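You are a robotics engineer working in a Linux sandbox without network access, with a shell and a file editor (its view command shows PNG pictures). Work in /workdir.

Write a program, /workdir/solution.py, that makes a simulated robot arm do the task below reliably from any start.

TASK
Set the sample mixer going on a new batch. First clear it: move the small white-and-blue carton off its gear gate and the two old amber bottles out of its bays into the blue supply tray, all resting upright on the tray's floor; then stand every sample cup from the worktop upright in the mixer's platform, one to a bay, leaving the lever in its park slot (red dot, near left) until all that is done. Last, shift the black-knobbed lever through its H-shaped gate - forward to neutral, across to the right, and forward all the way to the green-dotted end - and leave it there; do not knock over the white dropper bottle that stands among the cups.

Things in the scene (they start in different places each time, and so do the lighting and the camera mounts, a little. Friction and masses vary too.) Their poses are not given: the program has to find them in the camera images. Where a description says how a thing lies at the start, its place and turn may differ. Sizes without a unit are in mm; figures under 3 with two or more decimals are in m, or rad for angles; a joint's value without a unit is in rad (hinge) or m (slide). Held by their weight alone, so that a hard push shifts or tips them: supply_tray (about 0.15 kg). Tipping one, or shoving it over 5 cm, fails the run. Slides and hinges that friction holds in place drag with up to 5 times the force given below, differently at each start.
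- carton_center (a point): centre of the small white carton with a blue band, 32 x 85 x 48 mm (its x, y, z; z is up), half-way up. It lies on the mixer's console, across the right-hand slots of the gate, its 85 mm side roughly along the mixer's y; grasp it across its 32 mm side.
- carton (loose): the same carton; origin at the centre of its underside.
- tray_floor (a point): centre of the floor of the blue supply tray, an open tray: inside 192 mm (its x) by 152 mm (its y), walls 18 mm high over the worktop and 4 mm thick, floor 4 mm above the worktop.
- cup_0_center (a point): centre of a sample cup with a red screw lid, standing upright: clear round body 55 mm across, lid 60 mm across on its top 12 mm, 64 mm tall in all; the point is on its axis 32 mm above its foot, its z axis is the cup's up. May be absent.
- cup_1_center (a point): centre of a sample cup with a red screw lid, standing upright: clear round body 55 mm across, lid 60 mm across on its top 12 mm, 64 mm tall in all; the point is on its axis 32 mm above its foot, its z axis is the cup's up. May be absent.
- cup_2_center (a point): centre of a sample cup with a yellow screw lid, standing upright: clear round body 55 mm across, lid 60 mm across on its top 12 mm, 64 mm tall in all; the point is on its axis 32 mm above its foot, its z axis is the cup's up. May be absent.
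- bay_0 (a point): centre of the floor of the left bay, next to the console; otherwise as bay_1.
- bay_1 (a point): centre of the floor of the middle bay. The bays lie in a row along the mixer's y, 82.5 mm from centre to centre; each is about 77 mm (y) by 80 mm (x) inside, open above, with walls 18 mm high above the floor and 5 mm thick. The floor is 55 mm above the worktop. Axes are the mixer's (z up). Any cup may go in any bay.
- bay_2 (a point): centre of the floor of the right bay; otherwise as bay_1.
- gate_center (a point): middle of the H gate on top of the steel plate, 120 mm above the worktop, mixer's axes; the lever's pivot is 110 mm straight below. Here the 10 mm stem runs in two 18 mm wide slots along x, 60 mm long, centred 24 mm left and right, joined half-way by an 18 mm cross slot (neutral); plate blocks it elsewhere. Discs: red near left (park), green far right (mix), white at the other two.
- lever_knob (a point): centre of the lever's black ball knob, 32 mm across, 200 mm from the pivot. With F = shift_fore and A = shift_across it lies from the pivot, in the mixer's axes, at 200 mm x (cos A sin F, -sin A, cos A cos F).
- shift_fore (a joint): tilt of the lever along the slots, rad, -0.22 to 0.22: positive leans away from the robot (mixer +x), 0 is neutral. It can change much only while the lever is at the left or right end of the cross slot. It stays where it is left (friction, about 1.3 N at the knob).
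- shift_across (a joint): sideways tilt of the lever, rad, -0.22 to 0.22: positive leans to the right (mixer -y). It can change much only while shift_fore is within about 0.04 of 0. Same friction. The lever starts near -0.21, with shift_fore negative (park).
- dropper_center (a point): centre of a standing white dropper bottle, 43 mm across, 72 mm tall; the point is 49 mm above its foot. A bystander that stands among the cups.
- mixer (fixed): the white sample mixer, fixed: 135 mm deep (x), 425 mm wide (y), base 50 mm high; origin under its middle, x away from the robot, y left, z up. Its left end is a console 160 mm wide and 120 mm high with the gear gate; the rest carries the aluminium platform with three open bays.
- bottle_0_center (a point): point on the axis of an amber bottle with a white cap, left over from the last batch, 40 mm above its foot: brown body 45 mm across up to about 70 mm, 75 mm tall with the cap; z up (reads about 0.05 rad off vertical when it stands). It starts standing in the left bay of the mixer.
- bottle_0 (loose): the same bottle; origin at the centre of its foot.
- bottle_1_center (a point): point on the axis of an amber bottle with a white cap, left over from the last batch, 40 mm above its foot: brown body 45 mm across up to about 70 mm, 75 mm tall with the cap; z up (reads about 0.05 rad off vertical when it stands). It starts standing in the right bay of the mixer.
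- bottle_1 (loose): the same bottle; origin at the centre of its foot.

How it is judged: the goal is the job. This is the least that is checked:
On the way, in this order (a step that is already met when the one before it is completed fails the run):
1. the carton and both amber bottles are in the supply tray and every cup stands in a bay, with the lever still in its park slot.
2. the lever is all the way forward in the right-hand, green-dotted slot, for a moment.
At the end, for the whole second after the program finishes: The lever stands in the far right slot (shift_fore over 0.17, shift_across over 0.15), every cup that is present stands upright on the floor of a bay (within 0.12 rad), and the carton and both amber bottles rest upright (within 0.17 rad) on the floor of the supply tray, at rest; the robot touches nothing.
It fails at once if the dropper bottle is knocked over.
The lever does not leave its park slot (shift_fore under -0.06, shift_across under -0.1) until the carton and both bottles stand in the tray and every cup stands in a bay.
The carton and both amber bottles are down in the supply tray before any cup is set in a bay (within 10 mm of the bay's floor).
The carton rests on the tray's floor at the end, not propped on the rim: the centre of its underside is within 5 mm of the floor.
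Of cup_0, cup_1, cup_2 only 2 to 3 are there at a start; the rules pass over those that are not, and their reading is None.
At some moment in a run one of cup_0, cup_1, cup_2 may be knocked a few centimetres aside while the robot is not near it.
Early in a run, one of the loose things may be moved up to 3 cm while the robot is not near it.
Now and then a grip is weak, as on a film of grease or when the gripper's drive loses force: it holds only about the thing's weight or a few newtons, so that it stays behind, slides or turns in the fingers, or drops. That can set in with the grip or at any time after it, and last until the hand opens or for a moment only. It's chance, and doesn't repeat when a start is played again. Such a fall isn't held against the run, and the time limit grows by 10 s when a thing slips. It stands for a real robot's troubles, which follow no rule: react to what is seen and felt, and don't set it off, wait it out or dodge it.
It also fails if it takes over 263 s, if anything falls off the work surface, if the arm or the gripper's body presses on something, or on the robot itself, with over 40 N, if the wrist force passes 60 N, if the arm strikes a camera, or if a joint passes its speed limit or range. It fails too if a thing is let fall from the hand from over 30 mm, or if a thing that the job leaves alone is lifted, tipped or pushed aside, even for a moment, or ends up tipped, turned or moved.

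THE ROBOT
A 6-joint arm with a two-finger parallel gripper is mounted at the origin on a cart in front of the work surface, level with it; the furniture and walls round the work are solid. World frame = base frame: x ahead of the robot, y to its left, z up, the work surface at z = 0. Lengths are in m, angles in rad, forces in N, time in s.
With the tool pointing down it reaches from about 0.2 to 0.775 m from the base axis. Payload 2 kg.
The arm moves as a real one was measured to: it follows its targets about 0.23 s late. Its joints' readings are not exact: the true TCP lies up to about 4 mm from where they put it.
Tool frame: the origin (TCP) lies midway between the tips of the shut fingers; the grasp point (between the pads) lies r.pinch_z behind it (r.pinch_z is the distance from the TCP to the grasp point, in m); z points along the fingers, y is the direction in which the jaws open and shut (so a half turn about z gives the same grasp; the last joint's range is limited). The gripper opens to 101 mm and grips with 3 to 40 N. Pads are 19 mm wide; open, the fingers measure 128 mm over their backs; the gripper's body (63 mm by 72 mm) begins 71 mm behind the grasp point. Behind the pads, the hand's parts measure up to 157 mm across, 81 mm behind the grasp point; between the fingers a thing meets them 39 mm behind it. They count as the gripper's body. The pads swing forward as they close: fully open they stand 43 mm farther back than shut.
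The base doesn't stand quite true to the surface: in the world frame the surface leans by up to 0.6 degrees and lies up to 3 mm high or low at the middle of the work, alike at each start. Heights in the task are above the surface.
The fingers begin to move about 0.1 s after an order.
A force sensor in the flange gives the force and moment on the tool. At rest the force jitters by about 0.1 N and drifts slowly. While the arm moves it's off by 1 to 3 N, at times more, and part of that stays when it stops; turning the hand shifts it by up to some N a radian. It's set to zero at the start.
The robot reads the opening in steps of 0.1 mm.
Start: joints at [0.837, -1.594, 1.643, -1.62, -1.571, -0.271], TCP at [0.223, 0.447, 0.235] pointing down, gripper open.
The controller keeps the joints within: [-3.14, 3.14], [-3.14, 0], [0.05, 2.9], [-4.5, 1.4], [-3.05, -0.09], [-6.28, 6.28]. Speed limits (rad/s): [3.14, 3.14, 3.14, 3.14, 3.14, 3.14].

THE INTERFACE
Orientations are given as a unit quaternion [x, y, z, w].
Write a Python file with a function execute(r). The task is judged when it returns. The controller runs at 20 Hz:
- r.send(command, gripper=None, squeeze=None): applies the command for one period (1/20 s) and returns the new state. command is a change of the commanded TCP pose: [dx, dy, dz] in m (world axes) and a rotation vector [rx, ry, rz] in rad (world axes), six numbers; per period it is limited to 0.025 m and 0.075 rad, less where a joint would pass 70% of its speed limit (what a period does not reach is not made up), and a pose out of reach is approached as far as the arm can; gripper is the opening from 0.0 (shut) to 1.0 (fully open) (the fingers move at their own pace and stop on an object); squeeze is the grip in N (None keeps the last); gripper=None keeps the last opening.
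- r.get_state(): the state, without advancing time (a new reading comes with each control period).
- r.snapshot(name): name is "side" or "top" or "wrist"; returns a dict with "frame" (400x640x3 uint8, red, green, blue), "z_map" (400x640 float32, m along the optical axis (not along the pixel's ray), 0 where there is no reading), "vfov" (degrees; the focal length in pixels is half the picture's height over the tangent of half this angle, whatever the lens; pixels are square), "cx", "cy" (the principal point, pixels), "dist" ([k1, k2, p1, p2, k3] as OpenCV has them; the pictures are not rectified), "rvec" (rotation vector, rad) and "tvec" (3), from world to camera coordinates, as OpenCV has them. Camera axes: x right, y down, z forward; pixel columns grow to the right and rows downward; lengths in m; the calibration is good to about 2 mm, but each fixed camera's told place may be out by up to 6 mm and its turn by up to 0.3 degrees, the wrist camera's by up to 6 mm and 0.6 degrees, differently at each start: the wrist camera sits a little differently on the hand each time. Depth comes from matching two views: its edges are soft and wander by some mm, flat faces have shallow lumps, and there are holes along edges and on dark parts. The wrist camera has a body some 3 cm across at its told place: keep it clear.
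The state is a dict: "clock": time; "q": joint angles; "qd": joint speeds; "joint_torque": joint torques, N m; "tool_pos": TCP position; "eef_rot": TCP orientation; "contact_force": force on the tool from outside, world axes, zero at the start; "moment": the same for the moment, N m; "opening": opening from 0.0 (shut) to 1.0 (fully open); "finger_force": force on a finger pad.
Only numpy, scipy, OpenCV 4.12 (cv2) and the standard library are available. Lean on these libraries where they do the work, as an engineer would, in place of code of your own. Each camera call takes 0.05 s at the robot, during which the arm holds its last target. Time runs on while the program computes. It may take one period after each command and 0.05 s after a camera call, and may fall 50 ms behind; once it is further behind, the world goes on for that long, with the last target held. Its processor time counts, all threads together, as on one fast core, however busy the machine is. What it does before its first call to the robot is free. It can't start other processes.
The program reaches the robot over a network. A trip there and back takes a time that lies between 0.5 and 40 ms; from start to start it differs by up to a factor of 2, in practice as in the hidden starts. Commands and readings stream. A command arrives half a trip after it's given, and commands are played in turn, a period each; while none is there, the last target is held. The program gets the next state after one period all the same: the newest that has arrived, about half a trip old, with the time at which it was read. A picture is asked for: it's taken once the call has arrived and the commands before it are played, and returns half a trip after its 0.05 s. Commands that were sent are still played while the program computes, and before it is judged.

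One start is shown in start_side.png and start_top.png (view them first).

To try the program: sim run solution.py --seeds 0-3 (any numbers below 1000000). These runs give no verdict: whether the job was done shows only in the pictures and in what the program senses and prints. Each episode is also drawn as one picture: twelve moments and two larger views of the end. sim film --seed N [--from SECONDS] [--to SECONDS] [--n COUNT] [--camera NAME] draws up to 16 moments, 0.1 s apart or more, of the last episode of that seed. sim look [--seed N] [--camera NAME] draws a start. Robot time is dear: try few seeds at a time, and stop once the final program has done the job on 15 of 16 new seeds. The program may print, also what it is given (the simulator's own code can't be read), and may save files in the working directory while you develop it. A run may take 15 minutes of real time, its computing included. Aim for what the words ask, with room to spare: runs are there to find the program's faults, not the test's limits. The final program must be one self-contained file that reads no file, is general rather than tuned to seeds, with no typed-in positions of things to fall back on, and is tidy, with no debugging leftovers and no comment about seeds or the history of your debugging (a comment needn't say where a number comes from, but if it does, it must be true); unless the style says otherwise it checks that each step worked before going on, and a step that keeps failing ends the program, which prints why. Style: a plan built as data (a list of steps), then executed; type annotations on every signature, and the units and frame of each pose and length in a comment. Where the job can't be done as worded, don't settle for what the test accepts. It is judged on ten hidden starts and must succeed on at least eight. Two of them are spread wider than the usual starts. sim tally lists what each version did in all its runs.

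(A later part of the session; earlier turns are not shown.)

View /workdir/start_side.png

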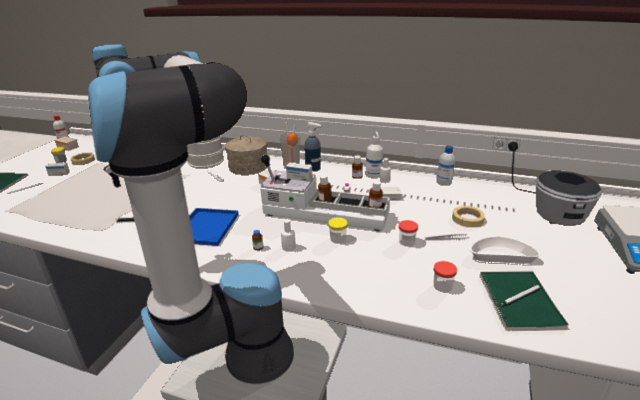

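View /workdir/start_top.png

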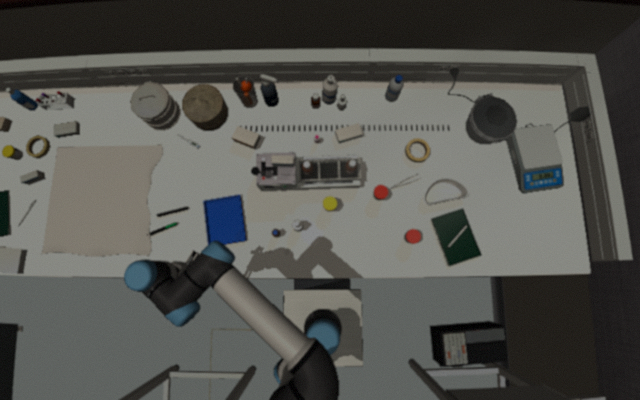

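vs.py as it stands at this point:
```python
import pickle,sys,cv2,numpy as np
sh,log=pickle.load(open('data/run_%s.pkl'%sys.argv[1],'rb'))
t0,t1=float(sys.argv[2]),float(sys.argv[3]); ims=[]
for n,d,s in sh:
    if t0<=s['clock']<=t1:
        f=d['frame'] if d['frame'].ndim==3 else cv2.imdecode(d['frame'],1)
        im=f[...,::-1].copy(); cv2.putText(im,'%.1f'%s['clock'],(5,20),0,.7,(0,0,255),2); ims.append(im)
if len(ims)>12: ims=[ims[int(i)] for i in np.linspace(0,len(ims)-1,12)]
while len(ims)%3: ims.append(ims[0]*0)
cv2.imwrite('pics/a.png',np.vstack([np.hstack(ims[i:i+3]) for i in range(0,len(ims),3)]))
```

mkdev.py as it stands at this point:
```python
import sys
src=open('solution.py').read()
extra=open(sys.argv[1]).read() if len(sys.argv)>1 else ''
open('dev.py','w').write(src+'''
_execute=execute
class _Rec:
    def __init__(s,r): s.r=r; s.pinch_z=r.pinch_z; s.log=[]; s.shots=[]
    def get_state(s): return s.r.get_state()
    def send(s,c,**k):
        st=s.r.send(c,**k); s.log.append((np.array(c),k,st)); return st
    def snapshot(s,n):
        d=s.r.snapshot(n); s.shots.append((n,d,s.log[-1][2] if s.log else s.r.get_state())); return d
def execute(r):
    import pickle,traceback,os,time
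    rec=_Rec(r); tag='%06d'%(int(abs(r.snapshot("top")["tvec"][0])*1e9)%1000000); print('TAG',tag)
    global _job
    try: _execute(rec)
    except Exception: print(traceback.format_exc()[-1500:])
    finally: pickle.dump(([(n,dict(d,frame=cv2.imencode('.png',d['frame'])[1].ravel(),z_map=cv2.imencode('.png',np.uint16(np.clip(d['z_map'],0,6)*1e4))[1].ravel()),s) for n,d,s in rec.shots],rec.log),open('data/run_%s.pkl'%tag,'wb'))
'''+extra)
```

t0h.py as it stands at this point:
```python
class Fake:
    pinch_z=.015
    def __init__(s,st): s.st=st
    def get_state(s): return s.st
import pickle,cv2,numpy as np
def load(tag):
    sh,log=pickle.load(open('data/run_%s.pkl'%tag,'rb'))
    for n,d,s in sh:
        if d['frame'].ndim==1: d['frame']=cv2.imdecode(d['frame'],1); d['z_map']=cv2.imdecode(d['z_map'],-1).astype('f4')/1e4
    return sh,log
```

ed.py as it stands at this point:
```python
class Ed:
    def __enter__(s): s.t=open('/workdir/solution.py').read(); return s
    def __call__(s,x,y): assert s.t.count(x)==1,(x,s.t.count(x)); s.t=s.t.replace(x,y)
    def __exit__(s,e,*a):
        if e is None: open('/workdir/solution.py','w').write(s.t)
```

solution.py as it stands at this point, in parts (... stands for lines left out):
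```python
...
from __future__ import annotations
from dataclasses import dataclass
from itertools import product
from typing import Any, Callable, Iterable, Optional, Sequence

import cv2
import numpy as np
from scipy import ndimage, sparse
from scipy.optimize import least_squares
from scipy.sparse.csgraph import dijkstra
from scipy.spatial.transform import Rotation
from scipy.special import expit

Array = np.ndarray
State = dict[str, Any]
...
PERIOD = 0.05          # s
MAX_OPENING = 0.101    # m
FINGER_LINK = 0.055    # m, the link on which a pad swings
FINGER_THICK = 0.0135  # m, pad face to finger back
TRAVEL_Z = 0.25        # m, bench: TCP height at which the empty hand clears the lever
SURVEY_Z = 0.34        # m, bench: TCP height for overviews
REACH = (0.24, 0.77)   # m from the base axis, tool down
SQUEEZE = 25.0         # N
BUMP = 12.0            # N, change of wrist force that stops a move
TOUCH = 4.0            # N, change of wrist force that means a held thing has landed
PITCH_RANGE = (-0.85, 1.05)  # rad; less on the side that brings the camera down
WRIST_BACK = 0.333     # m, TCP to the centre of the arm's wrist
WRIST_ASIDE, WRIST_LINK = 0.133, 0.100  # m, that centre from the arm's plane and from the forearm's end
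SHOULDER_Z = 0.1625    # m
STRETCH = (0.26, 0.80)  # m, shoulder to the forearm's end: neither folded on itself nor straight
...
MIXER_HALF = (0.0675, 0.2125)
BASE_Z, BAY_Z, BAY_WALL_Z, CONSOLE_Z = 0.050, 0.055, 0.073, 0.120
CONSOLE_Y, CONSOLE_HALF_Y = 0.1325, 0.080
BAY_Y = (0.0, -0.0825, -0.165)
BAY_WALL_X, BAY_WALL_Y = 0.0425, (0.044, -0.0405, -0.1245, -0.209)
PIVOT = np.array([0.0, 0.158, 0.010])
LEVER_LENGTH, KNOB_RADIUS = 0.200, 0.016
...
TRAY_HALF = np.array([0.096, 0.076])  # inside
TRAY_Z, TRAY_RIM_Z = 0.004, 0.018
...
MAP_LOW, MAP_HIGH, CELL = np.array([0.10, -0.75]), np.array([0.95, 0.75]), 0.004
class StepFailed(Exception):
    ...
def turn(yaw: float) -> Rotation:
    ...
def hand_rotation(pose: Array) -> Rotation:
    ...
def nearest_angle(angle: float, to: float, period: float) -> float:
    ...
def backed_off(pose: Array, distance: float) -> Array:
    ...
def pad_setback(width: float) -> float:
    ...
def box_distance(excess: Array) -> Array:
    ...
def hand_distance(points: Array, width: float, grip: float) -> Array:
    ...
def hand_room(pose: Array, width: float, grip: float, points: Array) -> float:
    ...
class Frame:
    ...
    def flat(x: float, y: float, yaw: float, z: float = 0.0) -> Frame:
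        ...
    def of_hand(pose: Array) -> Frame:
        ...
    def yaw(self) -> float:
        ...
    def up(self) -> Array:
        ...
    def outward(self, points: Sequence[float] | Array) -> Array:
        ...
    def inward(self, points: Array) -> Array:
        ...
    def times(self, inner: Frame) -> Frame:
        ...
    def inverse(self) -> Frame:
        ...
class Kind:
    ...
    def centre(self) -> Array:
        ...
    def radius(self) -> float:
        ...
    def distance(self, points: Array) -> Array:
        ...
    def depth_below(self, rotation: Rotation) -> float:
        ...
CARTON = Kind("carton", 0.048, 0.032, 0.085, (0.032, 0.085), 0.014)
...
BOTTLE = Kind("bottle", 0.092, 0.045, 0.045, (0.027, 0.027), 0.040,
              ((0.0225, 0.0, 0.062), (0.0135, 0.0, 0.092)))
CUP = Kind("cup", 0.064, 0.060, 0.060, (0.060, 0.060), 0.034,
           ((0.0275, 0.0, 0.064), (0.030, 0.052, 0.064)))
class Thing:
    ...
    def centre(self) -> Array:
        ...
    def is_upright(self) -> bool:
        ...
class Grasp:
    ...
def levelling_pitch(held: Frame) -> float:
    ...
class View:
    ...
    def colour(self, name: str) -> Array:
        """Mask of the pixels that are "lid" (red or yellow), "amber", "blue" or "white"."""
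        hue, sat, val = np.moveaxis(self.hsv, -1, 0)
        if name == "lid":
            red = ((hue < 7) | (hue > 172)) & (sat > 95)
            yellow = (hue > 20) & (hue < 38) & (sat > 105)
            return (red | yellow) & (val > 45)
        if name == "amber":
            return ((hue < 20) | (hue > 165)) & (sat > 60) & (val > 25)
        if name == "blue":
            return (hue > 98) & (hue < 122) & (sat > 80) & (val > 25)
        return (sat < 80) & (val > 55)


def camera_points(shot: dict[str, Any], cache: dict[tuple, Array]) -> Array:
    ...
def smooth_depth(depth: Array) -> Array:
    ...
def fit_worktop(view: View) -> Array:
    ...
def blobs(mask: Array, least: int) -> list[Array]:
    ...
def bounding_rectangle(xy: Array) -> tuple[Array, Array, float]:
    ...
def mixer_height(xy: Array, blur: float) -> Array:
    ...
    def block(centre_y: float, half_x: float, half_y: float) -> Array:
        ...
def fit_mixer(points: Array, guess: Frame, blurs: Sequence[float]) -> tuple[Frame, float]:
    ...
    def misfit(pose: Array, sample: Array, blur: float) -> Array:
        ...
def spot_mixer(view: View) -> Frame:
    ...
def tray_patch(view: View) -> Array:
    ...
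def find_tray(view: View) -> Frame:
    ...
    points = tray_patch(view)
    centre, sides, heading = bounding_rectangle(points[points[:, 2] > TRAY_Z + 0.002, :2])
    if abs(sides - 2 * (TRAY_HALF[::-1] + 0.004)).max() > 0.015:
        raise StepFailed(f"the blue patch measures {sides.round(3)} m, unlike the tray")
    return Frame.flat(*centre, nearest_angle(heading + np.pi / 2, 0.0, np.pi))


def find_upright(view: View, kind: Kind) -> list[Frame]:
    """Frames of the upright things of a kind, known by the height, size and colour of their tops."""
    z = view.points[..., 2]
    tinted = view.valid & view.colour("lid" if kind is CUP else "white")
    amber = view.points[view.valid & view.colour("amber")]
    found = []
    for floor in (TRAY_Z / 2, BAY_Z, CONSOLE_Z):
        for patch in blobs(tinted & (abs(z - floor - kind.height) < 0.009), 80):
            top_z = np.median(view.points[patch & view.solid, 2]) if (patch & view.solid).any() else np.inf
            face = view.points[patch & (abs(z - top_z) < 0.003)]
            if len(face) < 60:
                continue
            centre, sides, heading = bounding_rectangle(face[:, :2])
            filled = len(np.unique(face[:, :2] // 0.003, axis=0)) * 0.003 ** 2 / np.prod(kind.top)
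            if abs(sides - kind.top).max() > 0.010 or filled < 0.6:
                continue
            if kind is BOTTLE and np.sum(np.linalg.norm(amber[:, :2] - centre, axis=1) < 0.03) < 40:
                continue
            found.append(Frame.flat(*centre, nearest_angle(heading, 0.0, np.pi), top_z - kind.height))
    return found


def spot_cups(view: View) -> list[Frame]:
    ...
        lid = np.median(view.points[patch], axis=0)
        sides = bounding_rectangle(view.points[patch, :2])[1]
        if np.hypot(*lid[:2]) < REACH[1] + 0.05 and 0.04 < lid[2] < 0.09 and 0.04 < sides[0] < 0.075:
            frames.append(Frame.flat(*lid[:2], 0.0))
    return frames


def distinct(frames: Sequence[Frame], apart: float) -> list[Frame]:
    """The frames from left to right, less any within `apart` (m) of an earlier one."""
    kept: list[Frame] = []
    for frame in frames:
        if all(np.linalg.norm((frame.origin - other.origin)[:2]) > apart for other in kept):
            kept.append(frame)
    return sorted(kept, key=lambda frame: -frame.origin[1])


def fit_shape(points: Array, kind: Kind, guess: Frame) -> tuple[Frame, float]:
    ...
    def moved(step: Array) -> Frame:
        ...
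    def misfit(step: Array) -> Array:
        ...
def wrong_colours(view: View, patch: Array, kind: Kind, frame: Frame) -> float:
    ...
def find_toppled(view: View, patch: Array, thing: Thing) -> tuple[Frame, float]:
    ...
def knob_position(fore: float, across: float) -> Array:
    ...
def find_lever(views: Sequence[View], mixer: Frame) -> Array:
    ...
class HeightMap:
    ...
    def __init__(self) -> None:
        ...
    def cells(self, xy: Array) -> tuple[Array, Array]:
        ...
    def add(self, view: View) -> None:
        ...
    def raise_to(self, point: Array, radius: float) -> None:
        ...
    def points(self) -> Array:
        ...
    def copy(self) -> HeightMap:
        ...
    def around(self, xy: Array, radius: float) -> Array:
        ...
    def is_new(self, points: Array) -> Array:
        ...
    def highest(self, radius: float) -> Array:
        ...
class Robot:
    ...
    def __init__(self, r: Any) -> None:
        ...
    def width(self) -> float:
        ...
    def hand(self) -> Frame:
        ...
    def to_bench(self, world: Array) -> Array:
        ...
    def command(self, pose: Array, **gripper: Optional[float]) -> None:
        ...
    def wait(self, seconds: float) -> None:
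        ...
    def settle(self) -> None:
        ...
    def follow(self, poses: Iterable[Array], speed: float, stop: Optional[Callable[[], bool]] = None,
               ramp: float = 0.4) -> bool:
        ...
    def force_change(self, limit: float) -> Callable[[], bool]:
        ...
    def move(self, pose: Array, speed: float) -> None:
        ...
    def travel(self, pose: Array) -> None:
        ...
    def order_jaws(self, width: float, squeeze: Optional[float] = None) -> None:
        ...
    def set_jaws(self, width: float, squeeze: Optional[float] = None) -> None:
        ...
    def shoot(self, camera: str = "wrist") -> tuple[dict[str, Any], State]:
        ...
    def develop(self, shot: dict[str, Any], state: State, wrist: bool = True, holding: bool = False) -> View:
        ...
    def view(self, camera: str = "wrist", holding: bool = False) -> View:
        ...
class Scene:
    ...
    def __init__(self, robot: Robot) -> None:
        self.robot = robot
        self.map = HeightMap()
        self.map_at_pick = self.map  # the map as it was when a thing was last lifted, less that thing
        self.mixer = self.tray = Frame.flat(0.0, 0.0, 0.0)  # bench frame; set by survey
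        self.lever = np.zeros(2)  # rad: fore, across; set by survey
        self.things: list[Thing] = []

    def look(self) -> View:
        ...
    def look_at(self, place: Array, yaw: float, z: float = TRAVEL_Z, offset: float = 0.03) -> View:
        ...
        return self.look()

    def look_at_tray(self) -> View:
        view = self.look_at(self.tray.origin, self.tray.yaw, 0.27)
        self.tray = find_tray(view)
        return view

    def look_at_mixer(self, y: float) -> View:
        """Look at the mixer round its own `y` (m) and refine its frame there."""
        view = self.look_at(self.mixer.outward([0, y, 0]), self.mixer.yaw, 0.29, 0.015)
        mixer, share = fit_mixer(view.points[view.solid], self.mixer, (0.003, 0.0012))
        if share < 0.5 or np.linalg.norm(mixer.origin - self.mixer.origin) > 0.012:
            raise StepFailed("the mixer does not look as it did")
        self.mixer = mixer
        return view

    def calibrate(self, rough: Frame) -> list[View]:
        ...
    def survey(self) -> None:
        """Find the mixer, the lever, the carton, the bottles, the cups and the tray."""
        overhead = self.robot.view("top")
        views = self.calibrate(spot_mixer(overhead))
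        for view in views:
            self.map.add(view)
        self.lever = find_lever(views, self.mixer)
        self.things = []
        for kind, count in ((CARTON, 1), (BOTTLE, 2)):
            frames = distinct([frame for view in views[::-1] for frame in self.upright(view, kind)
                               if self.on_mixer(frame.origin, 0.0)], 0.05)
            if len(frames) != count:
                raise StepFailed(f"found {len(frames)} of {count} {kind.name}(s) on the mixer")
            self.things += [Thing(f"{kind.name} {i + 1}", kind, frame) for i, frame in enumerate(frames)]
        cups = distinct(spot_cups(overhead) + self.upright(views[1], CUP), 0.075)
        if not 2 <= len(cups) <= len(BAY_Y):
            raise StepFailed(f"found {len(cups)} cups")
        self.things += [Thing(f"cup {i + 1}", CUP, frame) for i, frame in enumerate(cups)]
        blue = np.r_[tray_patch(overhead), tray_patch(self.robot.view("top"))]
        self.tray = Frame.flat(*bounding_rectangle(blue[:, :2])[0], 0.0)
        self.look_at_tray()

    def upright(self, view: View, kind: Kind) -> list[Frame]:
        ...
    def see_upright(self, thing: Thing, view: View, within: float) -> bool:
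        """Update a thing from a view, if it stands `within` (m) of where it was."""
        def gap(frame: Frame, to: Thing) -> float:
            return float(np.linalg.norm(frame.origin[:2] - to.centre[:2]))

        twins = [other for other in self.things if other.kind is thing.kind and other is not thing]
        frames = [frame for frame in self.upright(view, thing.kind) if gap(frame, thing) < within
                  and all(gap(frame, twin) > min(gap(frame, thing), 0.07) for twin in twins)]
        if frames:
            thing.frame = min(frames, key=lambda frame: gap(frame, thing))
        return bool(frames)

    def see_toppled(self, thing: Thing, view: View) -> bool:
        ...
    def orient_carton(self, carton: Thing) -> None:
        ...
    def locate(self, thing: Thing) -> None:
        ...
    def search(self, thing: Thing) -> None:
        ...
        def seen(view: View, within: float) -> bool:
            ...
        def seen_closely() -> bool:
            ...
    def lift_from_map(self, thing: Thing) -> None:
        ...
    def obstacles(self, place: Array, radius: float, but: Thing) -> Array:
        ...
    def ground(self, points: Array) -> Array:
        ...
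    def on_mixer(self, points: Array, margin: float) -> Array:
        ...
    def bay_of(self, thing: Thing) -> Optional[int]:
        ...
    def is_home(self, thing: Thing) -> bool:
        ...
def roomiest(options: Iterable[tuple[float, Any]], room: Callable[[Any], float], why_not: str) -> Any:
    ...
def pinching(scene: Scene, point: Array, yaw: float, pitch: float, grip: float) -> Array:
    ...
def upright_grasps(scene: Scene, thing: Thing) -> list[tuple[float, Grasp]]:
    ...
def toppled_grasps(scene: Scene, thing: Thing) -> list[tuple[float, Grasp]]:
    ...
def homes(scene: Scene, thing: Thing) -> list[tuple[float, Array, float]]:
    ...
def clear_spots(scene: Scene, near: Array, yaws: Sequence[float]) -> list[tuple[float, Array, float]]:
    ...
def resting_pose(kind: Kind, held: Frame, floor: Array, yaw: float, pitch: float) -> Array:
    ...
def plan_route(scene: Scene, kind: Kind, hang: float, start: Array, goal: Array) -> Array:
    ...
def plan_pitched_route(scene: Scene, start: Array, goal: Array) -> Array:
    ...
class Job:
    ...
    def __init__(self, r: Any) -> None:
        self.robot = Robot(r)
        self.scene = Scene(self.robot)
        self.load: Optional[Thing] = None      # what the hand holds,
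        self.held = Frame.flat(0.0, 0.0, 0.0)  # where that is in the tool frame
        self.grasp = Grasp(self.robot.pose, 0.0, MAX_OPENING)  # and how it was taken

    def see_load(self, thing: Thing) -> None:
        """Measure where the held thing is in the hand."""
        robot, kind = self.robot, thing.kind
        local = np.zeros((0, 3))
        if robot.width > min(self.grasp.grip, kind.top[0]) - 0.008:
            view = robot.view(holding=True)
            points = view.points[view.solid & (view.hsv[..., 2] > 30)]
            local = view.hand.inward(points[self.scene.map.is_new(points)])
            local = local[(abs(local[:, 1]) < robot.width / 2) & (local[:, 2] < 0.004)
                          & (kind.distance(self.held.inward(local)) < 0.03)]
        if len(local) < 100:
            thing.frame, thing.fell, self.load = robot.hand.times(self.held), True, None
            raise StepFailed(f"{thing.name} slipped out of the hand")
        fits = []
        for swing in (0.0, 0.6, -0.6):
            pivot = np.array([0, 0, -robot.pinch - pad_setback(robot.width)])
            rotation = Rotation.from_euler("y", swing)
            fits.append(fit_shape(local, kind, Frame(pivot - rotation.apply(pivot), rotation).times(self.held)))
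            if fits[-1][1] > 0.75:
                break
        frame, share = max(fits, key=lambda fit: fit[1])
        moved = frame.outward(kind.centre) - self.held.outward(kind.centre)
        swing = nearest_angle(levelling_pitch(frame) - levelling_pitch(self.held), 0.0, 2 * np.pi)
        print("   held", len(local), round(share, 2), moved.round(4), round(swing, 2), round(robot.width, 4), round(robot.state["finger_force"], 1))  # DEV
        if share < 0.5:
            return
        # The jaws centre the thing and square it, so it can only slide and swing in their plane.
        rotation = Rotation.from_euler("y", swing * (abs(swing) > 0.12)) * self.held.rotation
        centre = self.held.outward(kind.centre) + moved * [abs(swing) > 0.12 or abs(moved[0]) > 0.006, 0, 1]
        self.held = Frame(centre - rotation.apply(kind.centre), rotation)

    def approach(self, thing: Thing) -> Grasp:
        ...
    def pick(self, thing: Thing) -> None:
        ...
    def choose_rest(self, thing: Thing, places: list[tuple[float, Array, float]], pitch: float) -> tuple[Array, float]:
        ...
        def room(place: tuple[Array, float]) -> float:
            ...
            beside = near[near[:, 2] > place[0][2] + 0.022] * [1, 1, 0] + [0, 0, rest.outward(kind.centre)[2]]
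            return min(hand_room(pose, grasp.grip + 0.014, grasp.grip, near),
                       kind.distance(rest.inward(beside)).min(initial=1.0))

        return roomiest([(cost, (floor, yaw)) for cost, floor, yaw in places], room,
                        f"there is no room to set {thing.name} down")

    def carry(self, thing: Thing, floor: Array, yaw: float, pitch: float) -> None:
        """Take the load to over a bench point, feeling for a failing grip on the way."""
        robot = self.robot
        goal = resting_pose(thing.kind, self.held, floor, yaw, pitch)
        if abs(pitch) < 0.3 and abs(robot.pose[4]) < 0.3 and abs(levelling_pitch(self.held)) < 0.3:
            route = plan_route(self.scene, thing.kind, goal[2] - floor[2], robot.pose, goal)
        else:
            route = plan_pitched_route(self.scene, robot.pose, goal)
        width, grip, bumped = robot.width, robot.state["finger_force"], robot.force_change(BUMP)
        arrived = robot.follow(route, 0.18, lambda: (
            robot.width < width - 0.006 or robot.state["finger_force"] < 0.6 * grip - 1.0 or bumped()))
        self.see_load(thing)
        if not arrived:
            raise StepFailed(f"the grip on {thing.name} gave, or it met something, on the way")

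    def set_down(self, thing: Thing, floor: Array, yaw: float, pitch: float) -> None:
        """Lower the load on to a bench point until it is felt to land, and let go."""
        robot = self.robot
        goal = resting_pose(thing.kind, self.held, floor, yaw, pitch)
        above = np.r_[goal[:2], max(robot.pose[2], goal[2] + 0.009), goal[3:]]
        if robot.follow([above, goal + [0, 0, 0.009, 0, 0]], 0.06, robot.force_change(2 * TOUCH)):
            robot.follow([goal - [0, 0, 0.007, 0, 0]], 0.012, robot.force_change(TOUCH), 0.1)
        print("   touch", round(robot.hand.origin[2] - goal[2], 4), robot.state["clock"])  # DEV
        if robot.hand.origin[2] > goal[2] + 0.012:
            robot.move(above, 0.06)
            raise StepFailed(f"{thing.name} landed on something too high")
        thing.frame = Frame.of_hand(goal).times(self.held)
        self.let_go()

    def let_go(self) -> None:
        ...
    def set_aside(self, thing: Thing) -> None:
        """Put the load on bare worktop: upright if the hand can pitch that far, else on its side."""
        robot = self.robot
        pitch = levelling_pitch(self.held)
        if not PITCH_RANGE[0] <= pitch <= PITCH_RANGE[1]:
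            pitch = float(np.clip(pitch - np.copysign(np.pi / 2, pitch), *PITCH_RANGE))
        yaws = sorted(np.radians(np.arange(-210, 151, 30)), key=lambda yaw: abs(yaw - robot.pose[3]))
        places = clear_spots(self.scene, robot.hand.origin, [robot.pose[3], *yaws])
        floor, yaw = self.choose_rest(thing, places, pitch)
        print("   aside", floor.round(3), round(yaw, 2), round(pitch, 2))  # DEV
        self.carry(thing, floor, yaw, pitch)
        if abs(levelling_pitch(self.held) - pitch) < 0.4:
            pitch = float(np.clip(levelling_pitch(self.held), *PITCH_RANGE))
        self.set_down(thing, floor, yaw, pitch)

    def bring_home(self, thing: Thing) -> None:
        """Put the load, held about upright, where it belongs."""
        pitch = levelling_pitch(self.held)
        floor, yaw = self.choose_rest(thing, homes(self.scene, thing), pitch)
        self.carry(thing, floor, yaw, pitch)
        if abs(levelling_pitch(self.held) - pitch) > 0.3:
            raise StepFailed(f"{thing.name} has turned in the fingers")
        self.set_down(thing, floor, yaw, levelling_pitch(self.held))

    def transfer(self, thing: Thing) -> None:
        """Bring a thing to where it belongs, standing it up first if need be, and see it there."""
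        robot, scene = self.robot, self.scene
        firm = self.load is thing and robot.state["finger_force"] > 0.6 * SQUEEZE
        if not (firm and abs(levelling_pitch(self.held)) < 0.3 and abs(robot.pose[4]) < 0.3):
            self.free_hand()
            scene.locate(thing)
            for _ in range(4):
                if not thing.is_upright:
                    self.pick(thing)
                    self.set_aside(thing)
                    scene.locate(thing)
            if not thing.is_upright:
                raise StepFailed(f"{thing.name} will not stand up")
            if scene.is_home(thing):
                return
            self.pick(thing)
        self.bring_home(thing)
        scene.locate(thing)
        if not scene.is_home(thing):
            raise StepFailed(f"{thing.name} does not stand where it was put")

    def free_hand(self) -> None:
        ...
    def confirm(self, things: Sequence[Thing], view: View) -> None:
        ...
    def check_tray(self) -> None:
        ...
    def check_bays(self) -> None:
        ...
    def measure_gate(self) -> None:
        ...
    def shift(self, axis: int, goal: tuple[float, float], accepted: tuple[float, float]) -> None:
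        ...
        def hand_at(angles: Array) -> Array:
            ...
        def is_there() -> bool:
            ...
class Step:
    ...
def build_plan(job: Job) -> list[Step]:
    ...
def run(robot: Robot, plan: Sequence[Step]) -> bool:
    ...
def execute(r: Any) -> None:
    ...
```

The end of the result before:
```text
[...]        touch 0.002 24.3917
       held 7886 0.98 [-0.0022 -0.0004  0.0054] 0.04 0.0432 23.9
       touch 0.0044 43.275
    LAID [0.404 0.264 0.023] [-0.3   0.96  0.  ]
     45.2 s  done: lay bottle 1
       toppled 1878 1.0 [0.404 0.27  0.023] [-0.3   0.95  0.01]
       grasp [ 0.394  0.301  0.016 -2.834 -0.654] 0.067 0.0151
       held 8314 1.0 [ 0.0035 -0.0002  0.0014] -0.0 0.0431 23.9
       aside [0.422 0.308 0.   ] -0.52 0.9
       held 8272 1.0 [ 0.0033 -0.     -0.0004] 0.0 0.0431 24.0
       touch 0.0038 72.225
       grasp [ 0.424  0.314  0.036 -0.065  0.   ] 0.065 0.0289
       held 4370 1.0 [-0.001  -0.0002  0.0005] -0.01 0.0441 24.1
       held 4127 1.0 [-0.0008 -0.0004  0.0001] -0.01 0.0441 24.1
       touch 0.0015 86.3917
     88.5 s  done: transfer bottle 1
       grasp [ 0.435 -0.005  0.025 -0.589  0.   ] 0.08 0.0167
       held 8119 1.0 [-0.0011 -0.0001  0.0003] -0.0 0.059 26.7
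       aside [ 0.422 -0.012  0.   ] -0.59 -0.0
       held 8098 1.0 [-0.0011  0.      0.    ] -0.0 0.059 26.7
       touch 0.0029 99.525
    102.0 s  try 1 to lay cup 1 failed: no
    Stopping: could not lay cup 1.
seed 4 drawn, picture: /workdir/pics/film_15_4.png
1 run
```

```bash
cd /workdir; python3 vs.py 371283 36 39.5
```

View /workdir/pics/a.png

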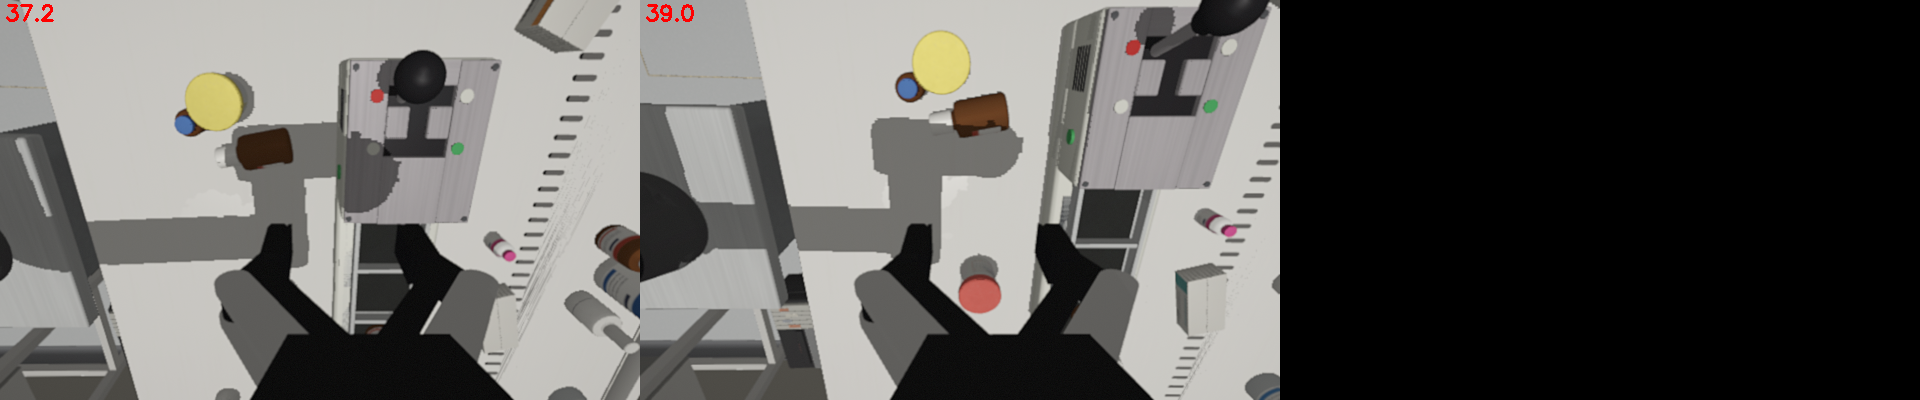

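```bash
cd /workdir; rm -f data/run_7* data/ex1*; python3 mkdev.py; time sim run dev.py --seeds 10-17 > out1.txt; grep -v -E "held .* (1.0|0.9.) \[.*\] -?0.0|done:|touch -?0.00[0-3]|grasp|drawn" out1.txt; grep -E "grasp" out1.txt | awk '{print $NF}' | sort -n | head
```

```text
seed 10: ran (144.85 s, 1.77 s of it while the program computed)
  peaks (forces smoothed over 0.04 s; joint_speed as a share of its limit): {'wrist_N': 18.1, 'joint_speed': 0.41}
  printed:
    TAG 505483
       lever [-0.153 -0.215] 113.1
       shift True [-4.7  0.5  4.3]
       lever [ 0.001 -0.212] 120.425
       lever [-0.    -0.214] 123.0417
       shift True [1.  4.8 4.6]
       lever [-0.001  0.222] 132.2583
       lever [0.001 0.221] 134.8833
       shift True [-4.9 -3.2  5.2]
       lever [0.229 0.222] 142.7
    The mixer is loaded and in gear.
seed 11: ran (148.22 s, 1.82 s of it while the program computed)
  peaks (forces smoothed over 0.04 s; joint_speed as a share of its limit): {'wrist_N': 19.41, 'joint_speed': 0.41}
  printed:
    TAG 592565
       lever [-0.193 -0.214] 116.2417
       shift True [-3.7  1.1  3.4]
       lever [ 0.007 -0.215] 123.8167
       lever [ 0.005 -0.211] 126.4333
       shift True [-0.8  6.   5.9]
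       lever [0.004 0.218] 135.65
       lever [0.006 0.213] 138.2667
       shift True [-4.7 -1.1  3.9]
       lever [0.23  0.214] 146.0833
    The mixer is loaded and in gear.
seed 12: ran (131.57 s, 1.75 s of it while the program computed)
  peaks (forces smoothed over 0.04 s; joint_speed as a share of its limit): {'wrist_N': 18.04, 'joint_speed': 0.44}
  printed:
    TAG 935761
       lever [-0.173 -0.218] 99.5833
       shift True [-4.5  1.6  4.1]
       lever [ 0.002 -0.218] 107.1083
       lever [ 0.004 -0.221] 109.7417
       shift True [1.  6.7 5.8]
       lever [0.005 0.208] 119.075
       lever [0.006 0.21 ] 121.7083
       shift True [-5.  -0.4  3. ]
       lever [0.229 0.211] 129.5417
    The mixer is loaded and in gear.
seed 13: ran (84.48 s, 1.72 s of it while the program computed)
  peaks (forces smoothed over 0.04 s; joint_speed as a share of its limit): {'wrist_N': 20.46, 'joint_speed': 0.39}
  printed:
    TAG 492747
       toppled 1381 1.0 [ 0.511 -0.081  0.001] [-0. -0.  1.]
     67.2 s  try 1 to stand cup 1 in a bay failed: cup 1 is not under the hand
     71.0 s  try 2 to stand cup 1 in a bay failed: cup 1 is not under the hand
     74.9 s  try 3 to stand cup 1 in a bay failed: cup 1 is not under the hand
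     78.7 s  try 4 to stand cup 1 in a bay failed: cup 1 is not under the hand
     82.6 s  try 5 to stand cup 1 in a bay failed: cup 1 is not under the hand
    Stopping: could not stand cup 1 in a bay.
seed 14: ran (137.68 s, 2.3 s of it while the program computed)
  peaks (forces smoothed over 0.04 s; joint_speed as a share of its limit): {'wrist_N': 16.56, 'joint_speed': 0.42}
  printed:
    TAG 783074
       toppled 286 -0.17 [ 0.603 -0.534  0.019] [ 0.96 -0.06 -0.28]
       toppled 161 -0.16 [ 0.583 -0.552  0.034] [-0.12  0.93 -0.35]
       lever [-0.199 -0.22 ] 105.3833
       shift True [-7.8  2.9  9.5]
       lever [-0.012 -0.22 ] 113.0583
       lever [-0.009 -0.215] 115.6917
       shift True [-2.2  6.6  6.9]
       lever [-0.009  0.206] 124.975
       lever [-0.014  0.201] 127.6
       shift True [-6.6  0.2  5.5]
       lever [0.217 0.202] 135.5833
    The mixer is loaded and in gear.
seed 15: ran (128.87 s, 1.72 s of it while the program computed)
  peaks (forces smoothed over 0.04 s; joint_speed as a share of its limit): {'wrist_N': 14.6, 'joint_speed': 0.4}
  printed:
    TAG 227115
       lever [-0.184 -0.218] 96.775
       shift True [-7.5  3.4  7.2]
       lever [-0.012 -0.219] 104.3583
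       lever [-0.009 -0.217] 106.9917
       shift True [0.2 4.7 7.1]
       lever [-0.006  0.207] 116.275
       lever [-0.008  0.206] 118.9083
       shift True [-6.3  1.1  6.2]
       lever [0.22  0.203] 126.8417
    The mixer is loaded and in gear.
seed 16: ran (141.6 s, 1.77 s of it while the program computed)
  peaks (forces smoothed over 0.04 s; joint_speed as a share of its limit): {'wrist_N': 18.52, 'joint_speed': 0.41}
  printed:
    TAG 914296
       touch -0.0 102.6417
       lever [-0.187 -0.221] 109.65
       shift True [-6.   3.1  6.3]
       lever [-0.009 -0.22 ] 117.1667
       lever [-0.008 -0.218] 119.7833
       shift True [-4.3  7.6  7.6]
       lever [-0.006  0.204] 129.0583
       lever [-0.008  0.204] 131.675
       shift True [-5.2  0.6  7. ]
       lever [0.224 0.203] 139.55
    The mixer is loaded and in gear.
seed 17: ran (143.73 s, 1.67 s of it while the program computed)
  peaks (forces smoothed over 0.04 s; joint_speed as a share of its limit): {'wrist_N': 25.98, 'joint_speed': 0.4}
  printed:
    TAG 592160
       touch -0.0 23.2667
       lever [-0.188 -0.208] 111.6333
       shift True [-7.9  1.1  6.4]
       lever [-0.011 -0.208] 119.2667
       lever [-0.009 -0.207] 121.9
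       shift True [0.9 6.2 6.9]
       lever [-0.007  0.206] 131.1333
       lever [-0.006  0.203] 133.7583
       shift True [-6.5  0.8  6.2]
       lever [0.22  0.203] 141.6833
    The mixer is loaded and in gear.
8 run
0.0077
0.0086
0.0087
0.009
0.0114
0.0114
0.0114
0.012
0.0127
0.0143

real	5m54.755s
user	0m0.034s
sys	0m0.005s
```

```bash
cd /workdir; python3 vs.py 492747 62 68; cat > t7.py <<'E'
import solution as S,sys,re
from t0h import *
sh,log=load('492747'); rb=S.Robot(Fake(sh[0][2]))
for n,d,s in sh:
    if 63<s['clock']<68:
        v=rb.develop(d,s); m=(abs(v.points[...,2]-.064)<.006)&v.solid
        for b in S.blobs(m,500): print(s['clock'],np.median(v.points[b],0).round(3),np.percentile(v.hsv[b],[5,50,95],axis=0).tolist(),S.bounding_rectangle(v.points[b,:2])[1])
# colour statistics of lids and weak-grip episodes
import glob
for fn in glob.glob('data/run_*'):
    sh,log=load(fn[9:15]); rb=S.Robot(Fake(sh[0][2])); o=[]
    for k in (0,2):
      n,d,s=sh[k]; v=rb.develop(d,s,n=='wrist'); z=v.points[...,2]
      for b in S.blobs((abs(z-.064)<.012)&v.valid&(v.hsv[...,1]>50)&(np.linalg.norm(v.points[...,:2],axis=-1)<.75),120 if k==0 else 500):
        o.append((n[0],np.median(v.hsv[b],0).astype(int).tolist()))
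    print(fn[9:15],o)
E
python3 t7.py
```

View /workdir/pics/a.png

```text
63.8583 [0.678 0.054 0.06 ] [[0.0, 3.0, 44.0], [30.0, 6.0, 48.0], [80.0, 11.0, 121.89999999999964]] [0.0761134  0.07671925]
63.8583 [ 0.675 -0.03   0.061] [[15.0, 4.0, 48.0], [30.0, 5.0, 51.0], [80.0, 11.0, 151.0]] [0.07839438 0.08333423]
63.8583 [ 0.672 -0.119  0.06 ] [[15.0, 4.0, 50.0], [30.0, 6.0, 54.0], [80.0, 11.0, 155.0]] [0.0756727  0.08248074]
63.8583 [ 0.514 -0.039  0.068] [[2.0, 120.0, 137.0], [26.0, 123.0, 140.0], [26.0, 131.0, 196.0]] [0.0539522  0.11800722]
65.375 [ 0.674 -0.029  0.06 ] [[0.0, 0.0, 42.0], [30.0, 6.0, 46.0], [80.0, 12.0, 157.0]] [0.07886931 0.08221955]
65.375 [ 0.67  -0.116  0.06 ] [[0.0, 3.0, 47.0], [30.0, 5.0, 52.0], [80.0, 11.0, 151.0]] [0.07546399 0.08283534]
65.375 [ 0.509 -0.019  0.068] [[26.0, 115.0, 134.0], [26.0, 122.0, 136.0], [27.0, 125.0, 204.0]] [0.0522554  0.05307624]
65.375 [ 0.52  -0.078  0.068] [[2.0, 125.0, 126.0], [2.0, 131.0, 127.0], [3.0, 136.0, 130.0]] [0.05213923 0.05315926]
65.375 [0.676 0.023 0.06 ] [[0.0, 0.0, 37.0], [30.0, 7.0, 40.0], [80.0, 13.0, 121.0]] [0.01511156 0.07570987]
67.15 [ 0.668 -0.034  0.06 ] [[0.0, 0.0, 40.0], [30.0, 6.0, 44.0], [83.0, 12.0, 137.0]] [0.07254495 0.0804789 ]
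67.15 [ 0.513 -0.036  0.068] [[2.0, 117.0, 116.0], [26.0, 126.0, 145.0], [27.0, 137.0, 197.0]] [0.05622627 0.11654209]
67.15 [ 0.678 -0.116  0.06 ] [[0.0, 0.0, 44.0], [45.0, 5.0, 48.0], [90.0, 11.0, 133.0]] [0.07028071 0.07955724]
67.15 [ 0.621 -0.029  0.064] [[60.0, 5.0, 103.0], [75.0, 7.0, 109.0], [80.0, 9.0, 111.0]] [0.00428822 0.1591841 ]
67.15 [0.659 0.024 0.059] [[0.0, 0.0, 38.0], [30.0, 6.0, 42.0], [60.0, 13.0, 46.0]] [0.01883274 0.04035453]
371283 [('t', [68, 64, 14]), ('t', [26, 209, 167]), ('w', [26, 122, 199]), ('w', [3, 153, 100])]
853369 [('w', [30, 104, 186]), ('w', [2, 127, 125])]
202086 [('w', [4, 129, 198])]
783074 [('w', [25, 113, 179]), ('w', [2, 126, 180])]
227115 [('t', [4, 154, 150]), ('w', [2, 119, 169])]
592565 [('t', [2, 199, 140]), ('t', [2, 199, 137]), ('t', [68, 78, 11]), ('w', [26, 126, 192]), ('w', [2, 145, 182])]
914296 [('t', [68, 65, 13]), ('t', [31, 199, 151]), ('t', [3, 185, 150]), ('t', [3, 185, 150]), ('w', [30, 103, 174]), ('w', [2, 124, 164]), ('w', [2, 118, 128])]
592160 [('t', [3, 182, 129]), ('t', [3, 181, 129]), ('t', [30, 189, 130]), ('w', [3, 145, 193]), ('w', [3, 145, 195]), ('w', [27, 124, 200])]
492747 [('w', [2, 127, 187]), ('w', [26, 114, 132])]
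935761 [('t', [30, 200, 151]), ('w', [2, 150, 128]), ('w', [27, 125, 161])]
852410 [('t', [3, 161, 126]), ('t', [3, 160, 126]), ('t', [29, 171, 126]), ('w', [3, 141, 151])]
505483 [('t', [3, 182, 164]), ('w', [26, 130, 182]), ('w', [3, 149, 172])]
```

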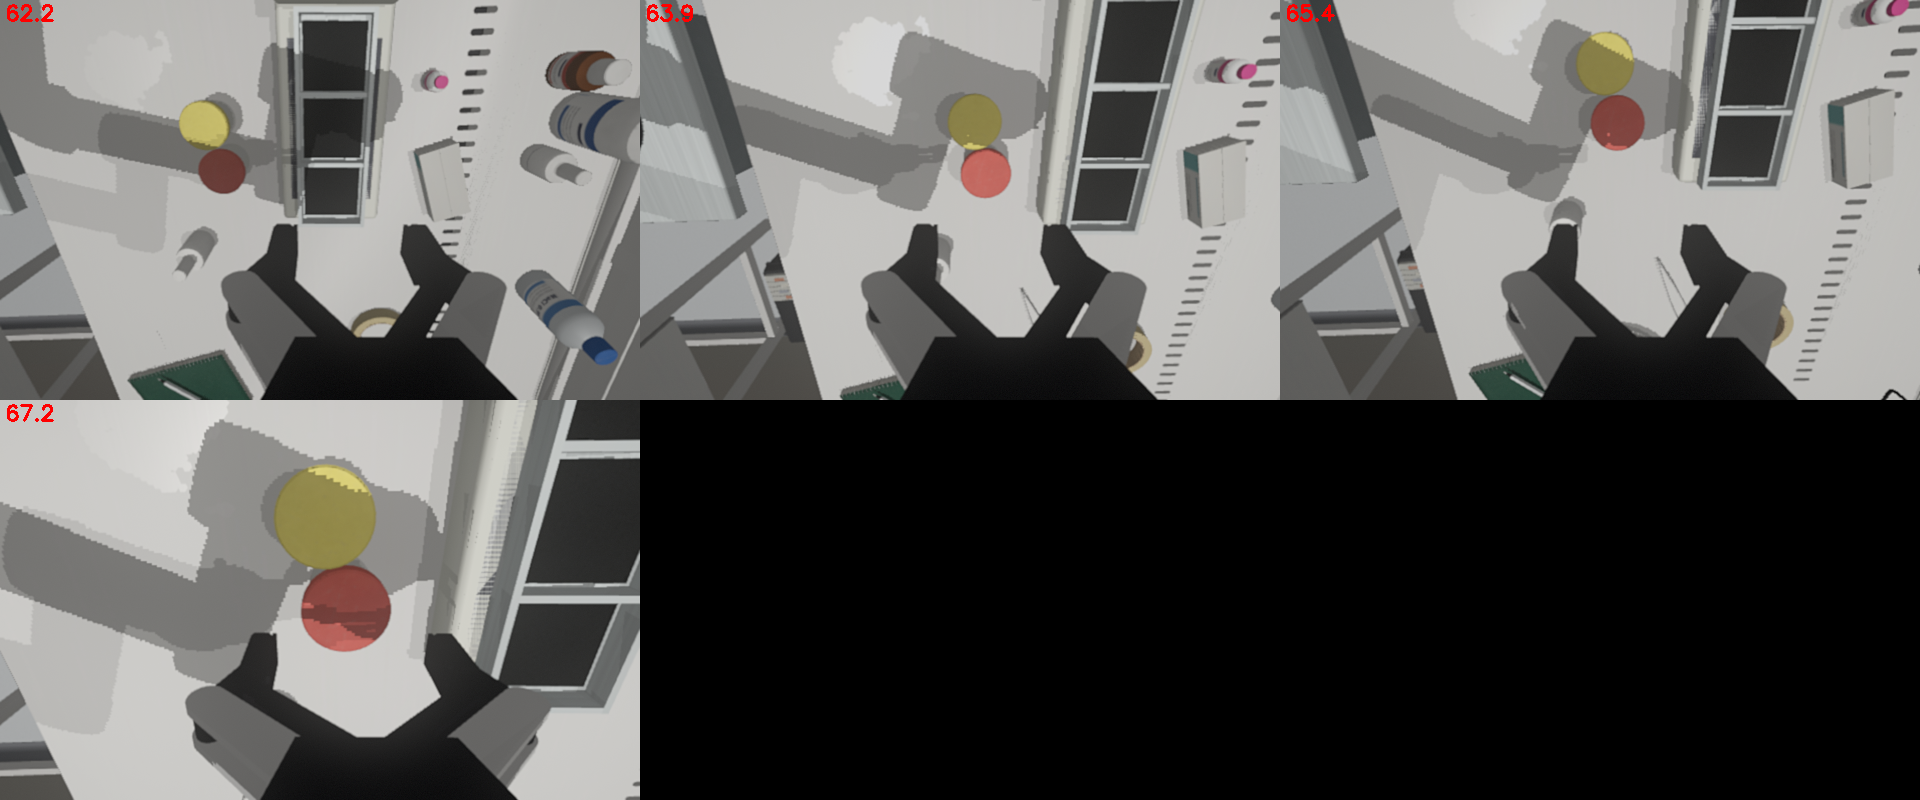

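```bash
cd /workdir; python3 - <<'E'
from ed import Ed
with Ed() as rep:
    rep("(hue > 172)) & (sat > 95)","(hue > 172)) & (sat > 80)")
    rep("(hue > 20) & (hue < 38) & (sat > 105)","(hue > 20) & (hue < 40) & (sat > 75)")
    rep("from scipy.optimize","from scipy.cluster.vq import kmeans2\nfrom scipy.optimize")
    rep('''def find_upright(''','''def split_lids(points: Array) -> list[Array]:
    """Bench points (m) of a row of touching lids, parted into one set for each lid."""
    centre, sides, heading = bounding_rectangle(points[:, :2])
    count = min(round(sides[1] / CUP.width), len(BAY_Y))
    if count < 2:
        return [points]
    steps = (np.arange(count) - (count - 1) / 2) * CUP.width
    _, labels = kmeans2(points[:, :2], centre + np.outer(steps, [-np.sin(heading), np.cos(heading)]), minit="matrix")
    return [points[labels == label] for label in np.unique(labels)]


def find_upright(''')
    a=rep.t.index("    found = []\n    for floor in"); b=rep.t.index("def distinct(")
    rep.t=rep.t[:a]+'''    faces = []
    for floor in (TRAY_Z / 2, BAY_Z, CONSOLE_Z):
        for patch in blobs(tinted & (abs(z - floor - kind.height) < 0.009), 80):
            if (patch & view.solid).sum() > 40:
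                face = view.points[patch & (abs(z - np.median(z[patch & view.solid])) < 0.003)]
                faces += split_lids(face) if kind is CUP and len(face) else [face]
    found = []
    for face in (face for face in faces if len(face) >= 60):
        centre, sides, heading = bounding_rectangle(face[:, :2])
        filled = len(np.unique(face[:, :2] // 0.003, axis=0)) * 0.003 ** 2 / np.prod(kind.top)
        amber_below = np.sum(np.linalg.norm(amber[:, :2] - centre, axis=1) < 0.03) > 40
        if abs(sides - kind.top).max() < 0.010 and filled > 0.6 and (amber_below or kind is not BOTTLE):
            found.append(Frame.flat(*centre, nearest_angle(heading, 0.0, np.pi), np.median(face[:, 2]) - kind.height))
    return found


def spot_cups(view: View) -> list[Frame]:
    """Rough bench frames of the cups whose lids the overhead view shows."""
    frames = []
    for patch in blobs(view.colour("lid") & view.valid & (abs(view.points[..., 2] - CUP.height) < 0.035), 90):
        for points in split_lids(view.points[patch]):
            lid, sides = np.median(points, axis=0), bounding_rectangle(points[:, :2])[1]
            if np.hypot(*lid[:2]) < REACH[1] + 0.05 and abs(lid[2] - CUP.height) < 0.02 and 0.04 < sides[0] < 0.075:
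                frames.append(Frame.flat(*lid[:2], 0.0))
    return frames


'''+rep.t[b:]
    rep("all(gap(frame, twin) > min(gap(frame, thing), 0.07) for twin in twins)","all(gap(frame, twin) > min(gap(frame, thing), 0.03) for twin in twins)")
    rep('''        overhead = self.robot.view("top")
        views =''','''        if np.linalg.norm(self.robot.pose - self.parked) > 0.01:
            self.robot.travel(self.parked)
        overhead = self.robot.view("top")
        views =''')
    rep('''        self.map = HeightMap()
        self.map_at''','''        self.parked = robot.pose  # the hand pose at the start, clear of the overhead camera's view
        self.map = HeightMap()
        self.map_at''')
    rep('''        cups = distinct(spot_cups(overhead) + self.upright(views[1], CUP), 0.075)
''','''        cups = spot_cups(overhead)
        if len(cups) < 2:
            cups = self.upright(views[1], CUP)
        cups = distinct(cups, 0.03)
''')
    a=rep.t.index("    def see_load("); b=rep.t.index("        fits = []\n        for swing")
    rep.t=rep.t[:a]+'''    def see_load(self, thing: Thing) -> View:
        """Measure where the held thing is in the hand; returns the view taken for that."""
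        robot, kind = self.robot, thing.kind
        view = robot.view(holding=True)
        robot.wait(PERIOD)
        if robot.width < kind.top[0] - 0.008:
            thing.frame, thing.fell, self.load = robot.hand.times(self.held), True, None
            raise StepFailed(f"{thing.name} slipped out of the hand")
        points = view.points[view.solid & (view.hsv[..., 2] > 30)]
        local = view.hand.inward(points[self.scene.map.is_new(points)])
        local = local[(abs(local[:, 1]) < robot.width / 2) & (local[:, 2] < 0.015)
                      & (kind.distance(self.held.inward(local)) < 0.03)]
        if len(local) < 100:
            return view
'''+rep.t[b:]
    rep('''        if share < 0.5:
            return
        # The jaws centre the thing and square it, so it can only slide and swing in their plane.
        rotation = Rotation.from_euler("y", swing * (abs(swing) > 0.12)) * self.held.rotation
        centre = self.held.outward(kind.centre) + moved * [abs(swing) > 0.12 or abs(moved[0]) > 0.006, 0, 1]
        self.held = Frame(centre - rotation.apply(kind.centre), rotation)
''','''        if share > 0.5:
            # The jaws centre the thing and square it, so it can only slide and swing in their
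            # plane. A small swing or sideways slide is within the noise of the fit.
            swung = abs(swing) > 0.12
            rotation = Rotation.from_euler("y", swing * swung) * self.held.rotation
            centre = self.held.outward(kind.centre) + moved * [swung or abs(moved[0]) > 0.006, 0, 1]
            self.held = Frame(centre - rotation.apply(kind.centre), rotation)
        return view
''')
    a=rep.t.index("    def carry("); b=rep.t.index("    def set_down(")
    rep.t=rep.t[:a]+'''    def carry(self, thing: Thing, floor: Array, yaw: float, pitch: float) -> View:
        """Take the load to over a bench point, feeling for a failing grip on the way. Returns the
        view from there."""
        robot = self.robot
        for _ in range(2):
            goal = resting_pose(thing.kind, self.held, floor, yaw, pitch)
            if max(abs(pitch), abs(robot.pose[4]), abs(levelling_pitch(self.held))) < 0.3:
                route = plan_route(self.scene, thing.kind, goal[2] - floor[2], robot.pose, goal)
            else:
                route = plan_pitched_route(self.scene, robot.pose, goal)
            width, grip, bumped = robot.width, robot.state["finger_force"], robot.force_change(BUMP)
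            arrived = robot.follow(route, 0.18, lambda: (
                robot.width < width - 0.006 or robot.state["finger_force"] < 0.6 * grip - 1.0 or bumped()))
            view = self.see_load(thing)
            if arrived:
                return view
            # Near the goal, that is still the closest place to set a slipping thing down.
            if np.linalg.norm(goal[:2] - robot.pose[:2]) > 0.15:
                break
        raise StepFailed(f"the grip on {thing.name} gave, or it met something, on the way")

'''+rep.t[b:]
    rep('''        self.carry(thing, floor, yaw, pitch)
        if abs(levelling_pitch(self.held) - pitch) > 0.3:''','''        view = self.carry(thing, floor, yaw, pitch)
        if thing.kind is not CUP and self.scene.tray_has_moved(view):
            raise StepFailed("the tray has moved")
        if abs(levelling_pitch(self.held) - pitch) > 0.3:''')
    rep('''    def look_at_mixer(''','''    def tray_has_moved(self, view: View) -> bool:
        """Take the tray's frame from a view that shows it whole and clearly out of its place."""
        try:
            tray = find_tray(view)
        except StepFailed:
            return False
        moved = bool(np.linalg.norm(tray.origin - self.tray.origin) > 0.010)
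        if moved:
            self.tray = tray
        return moved

    def look_at_mixer(''')
    rep("0, 0]], 0.012, robot.force_change(TOUCH), 0.1)","0, 0]], 0.010, robot.force_change(TOUCH), 0.1)")
    rep('''        if not (firm and abs(levelling_pitch(self.held)) < 0.3 and abs(robot.pose[4]) < 0.3):''','''        if not (firm and max(abs(levelling_pitch(self.held)), abs(robot.pose[4])) < 0.3):''')
E
cat > t8.py <<'E'
import solution as S,sys,glob
from t0h import *
for fn in sorted(glob.glob('data/run_*')):
    sh,log=load(fn[9:15]); rb=S.Robot(Fake(sh[0][2])); o=[]; tr=[]
    for n,d,s in sh:
        v=rb.develop(d,s,n=='wrist',s['finger_force']>1)
        if n=='top': o.append([f.origin[:2].round(2).tolist() for f in S.spot_cups(v)])
        elif fn[9:15]=='492747' and 62<s['clock']<68: print([f.origin.round(3).tolist() for f in S.find_upright(v,S.CUP)])
        elif s['clock']<65:
            try: t=S.find_tray(v).origin; tr.append((t,s['finger_force']>1))
            except S.StepFailed: pass
    print(fn[9:15],o,[round(np.linalg.norm(t-tr[0][0])*1000) for t,h in tr if h])
E
python3 t8.py
```

```text
202086 [[[0.43, -0.16], [0.44, 0.13]], [[0.43, -0.16], [0.44, 0.13]], [[0.44, 0.13], [0.43, -0.16]]] [10, 12, 12]
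227115 [[[0.43, -0.22], [0.46, -0.05]], [[0.43, -0.22]], []] [2, 4, 4]
371283 [[[0.47, 0.13], [0.47, -0.08]], [[0.47, 0.13]]] [3]
[[0.522, -0.078, 0.002], [0.51, -0.017, 0.002]]
[[0.522, -0.079, 0.004], [0.509, -0.02, 0.004]]
[[0.509, -0.02, 0.004], [0.52, -0.081, 0.004]]
[[0.52, -0.081, 0.004], [0.507, -0.02, 0.004]]
492747 [[[0.5, -0.02], [0.5, -0.13]], []] [4, 8, 9]
505483 [[[0.43, -0.16], [0.36, -0.25], [0.44, -0.07]], [[0.36, -0.25]], []] [8, 7, 7]
592160 [[[0.42, 0.09], [0.5, -0.36], [0.51, -0.09]], [[0.42, 0.09], [0.5, -0.36]], []] [7, 8, 7]
592565 [[[0.47, 0.16], [0.33, -0.26], [0.45, -0.02]], [[0.47, 0.16], [0.45, -0.02], [0.33, -0.26]], []] [10, 10, 11]
783074 [[[0.55, -0.02], [0.51, -0.27]], [[0.51, -0.27], [0.54, -0.02]], []] [6, 7, 5]
852410 [[[0.37, -0.29], [0.49, -0.37], [0.42, -0.18]], [[0.37, -0.29], [0.49, -0.37], [0.42, -0.18]], [[0.37, -0.3]]] [3, 3, 3]
853369 [[[0.45, -0.23], [0.43, -0.0]], [[0.45, -0.23]]] []
914296 [[[0.48, -0.35], [0.44, -0.03], [0.43, 0.08]], [[0.44, -0.03], [0.43, 0.08], [0.48, -0.35]], []] [3, 6, 7]
935761 [[[0.43, -0.02], [0.51, 0.07]], [[0.51, 0.06]], []] [8, 4, 3]
```

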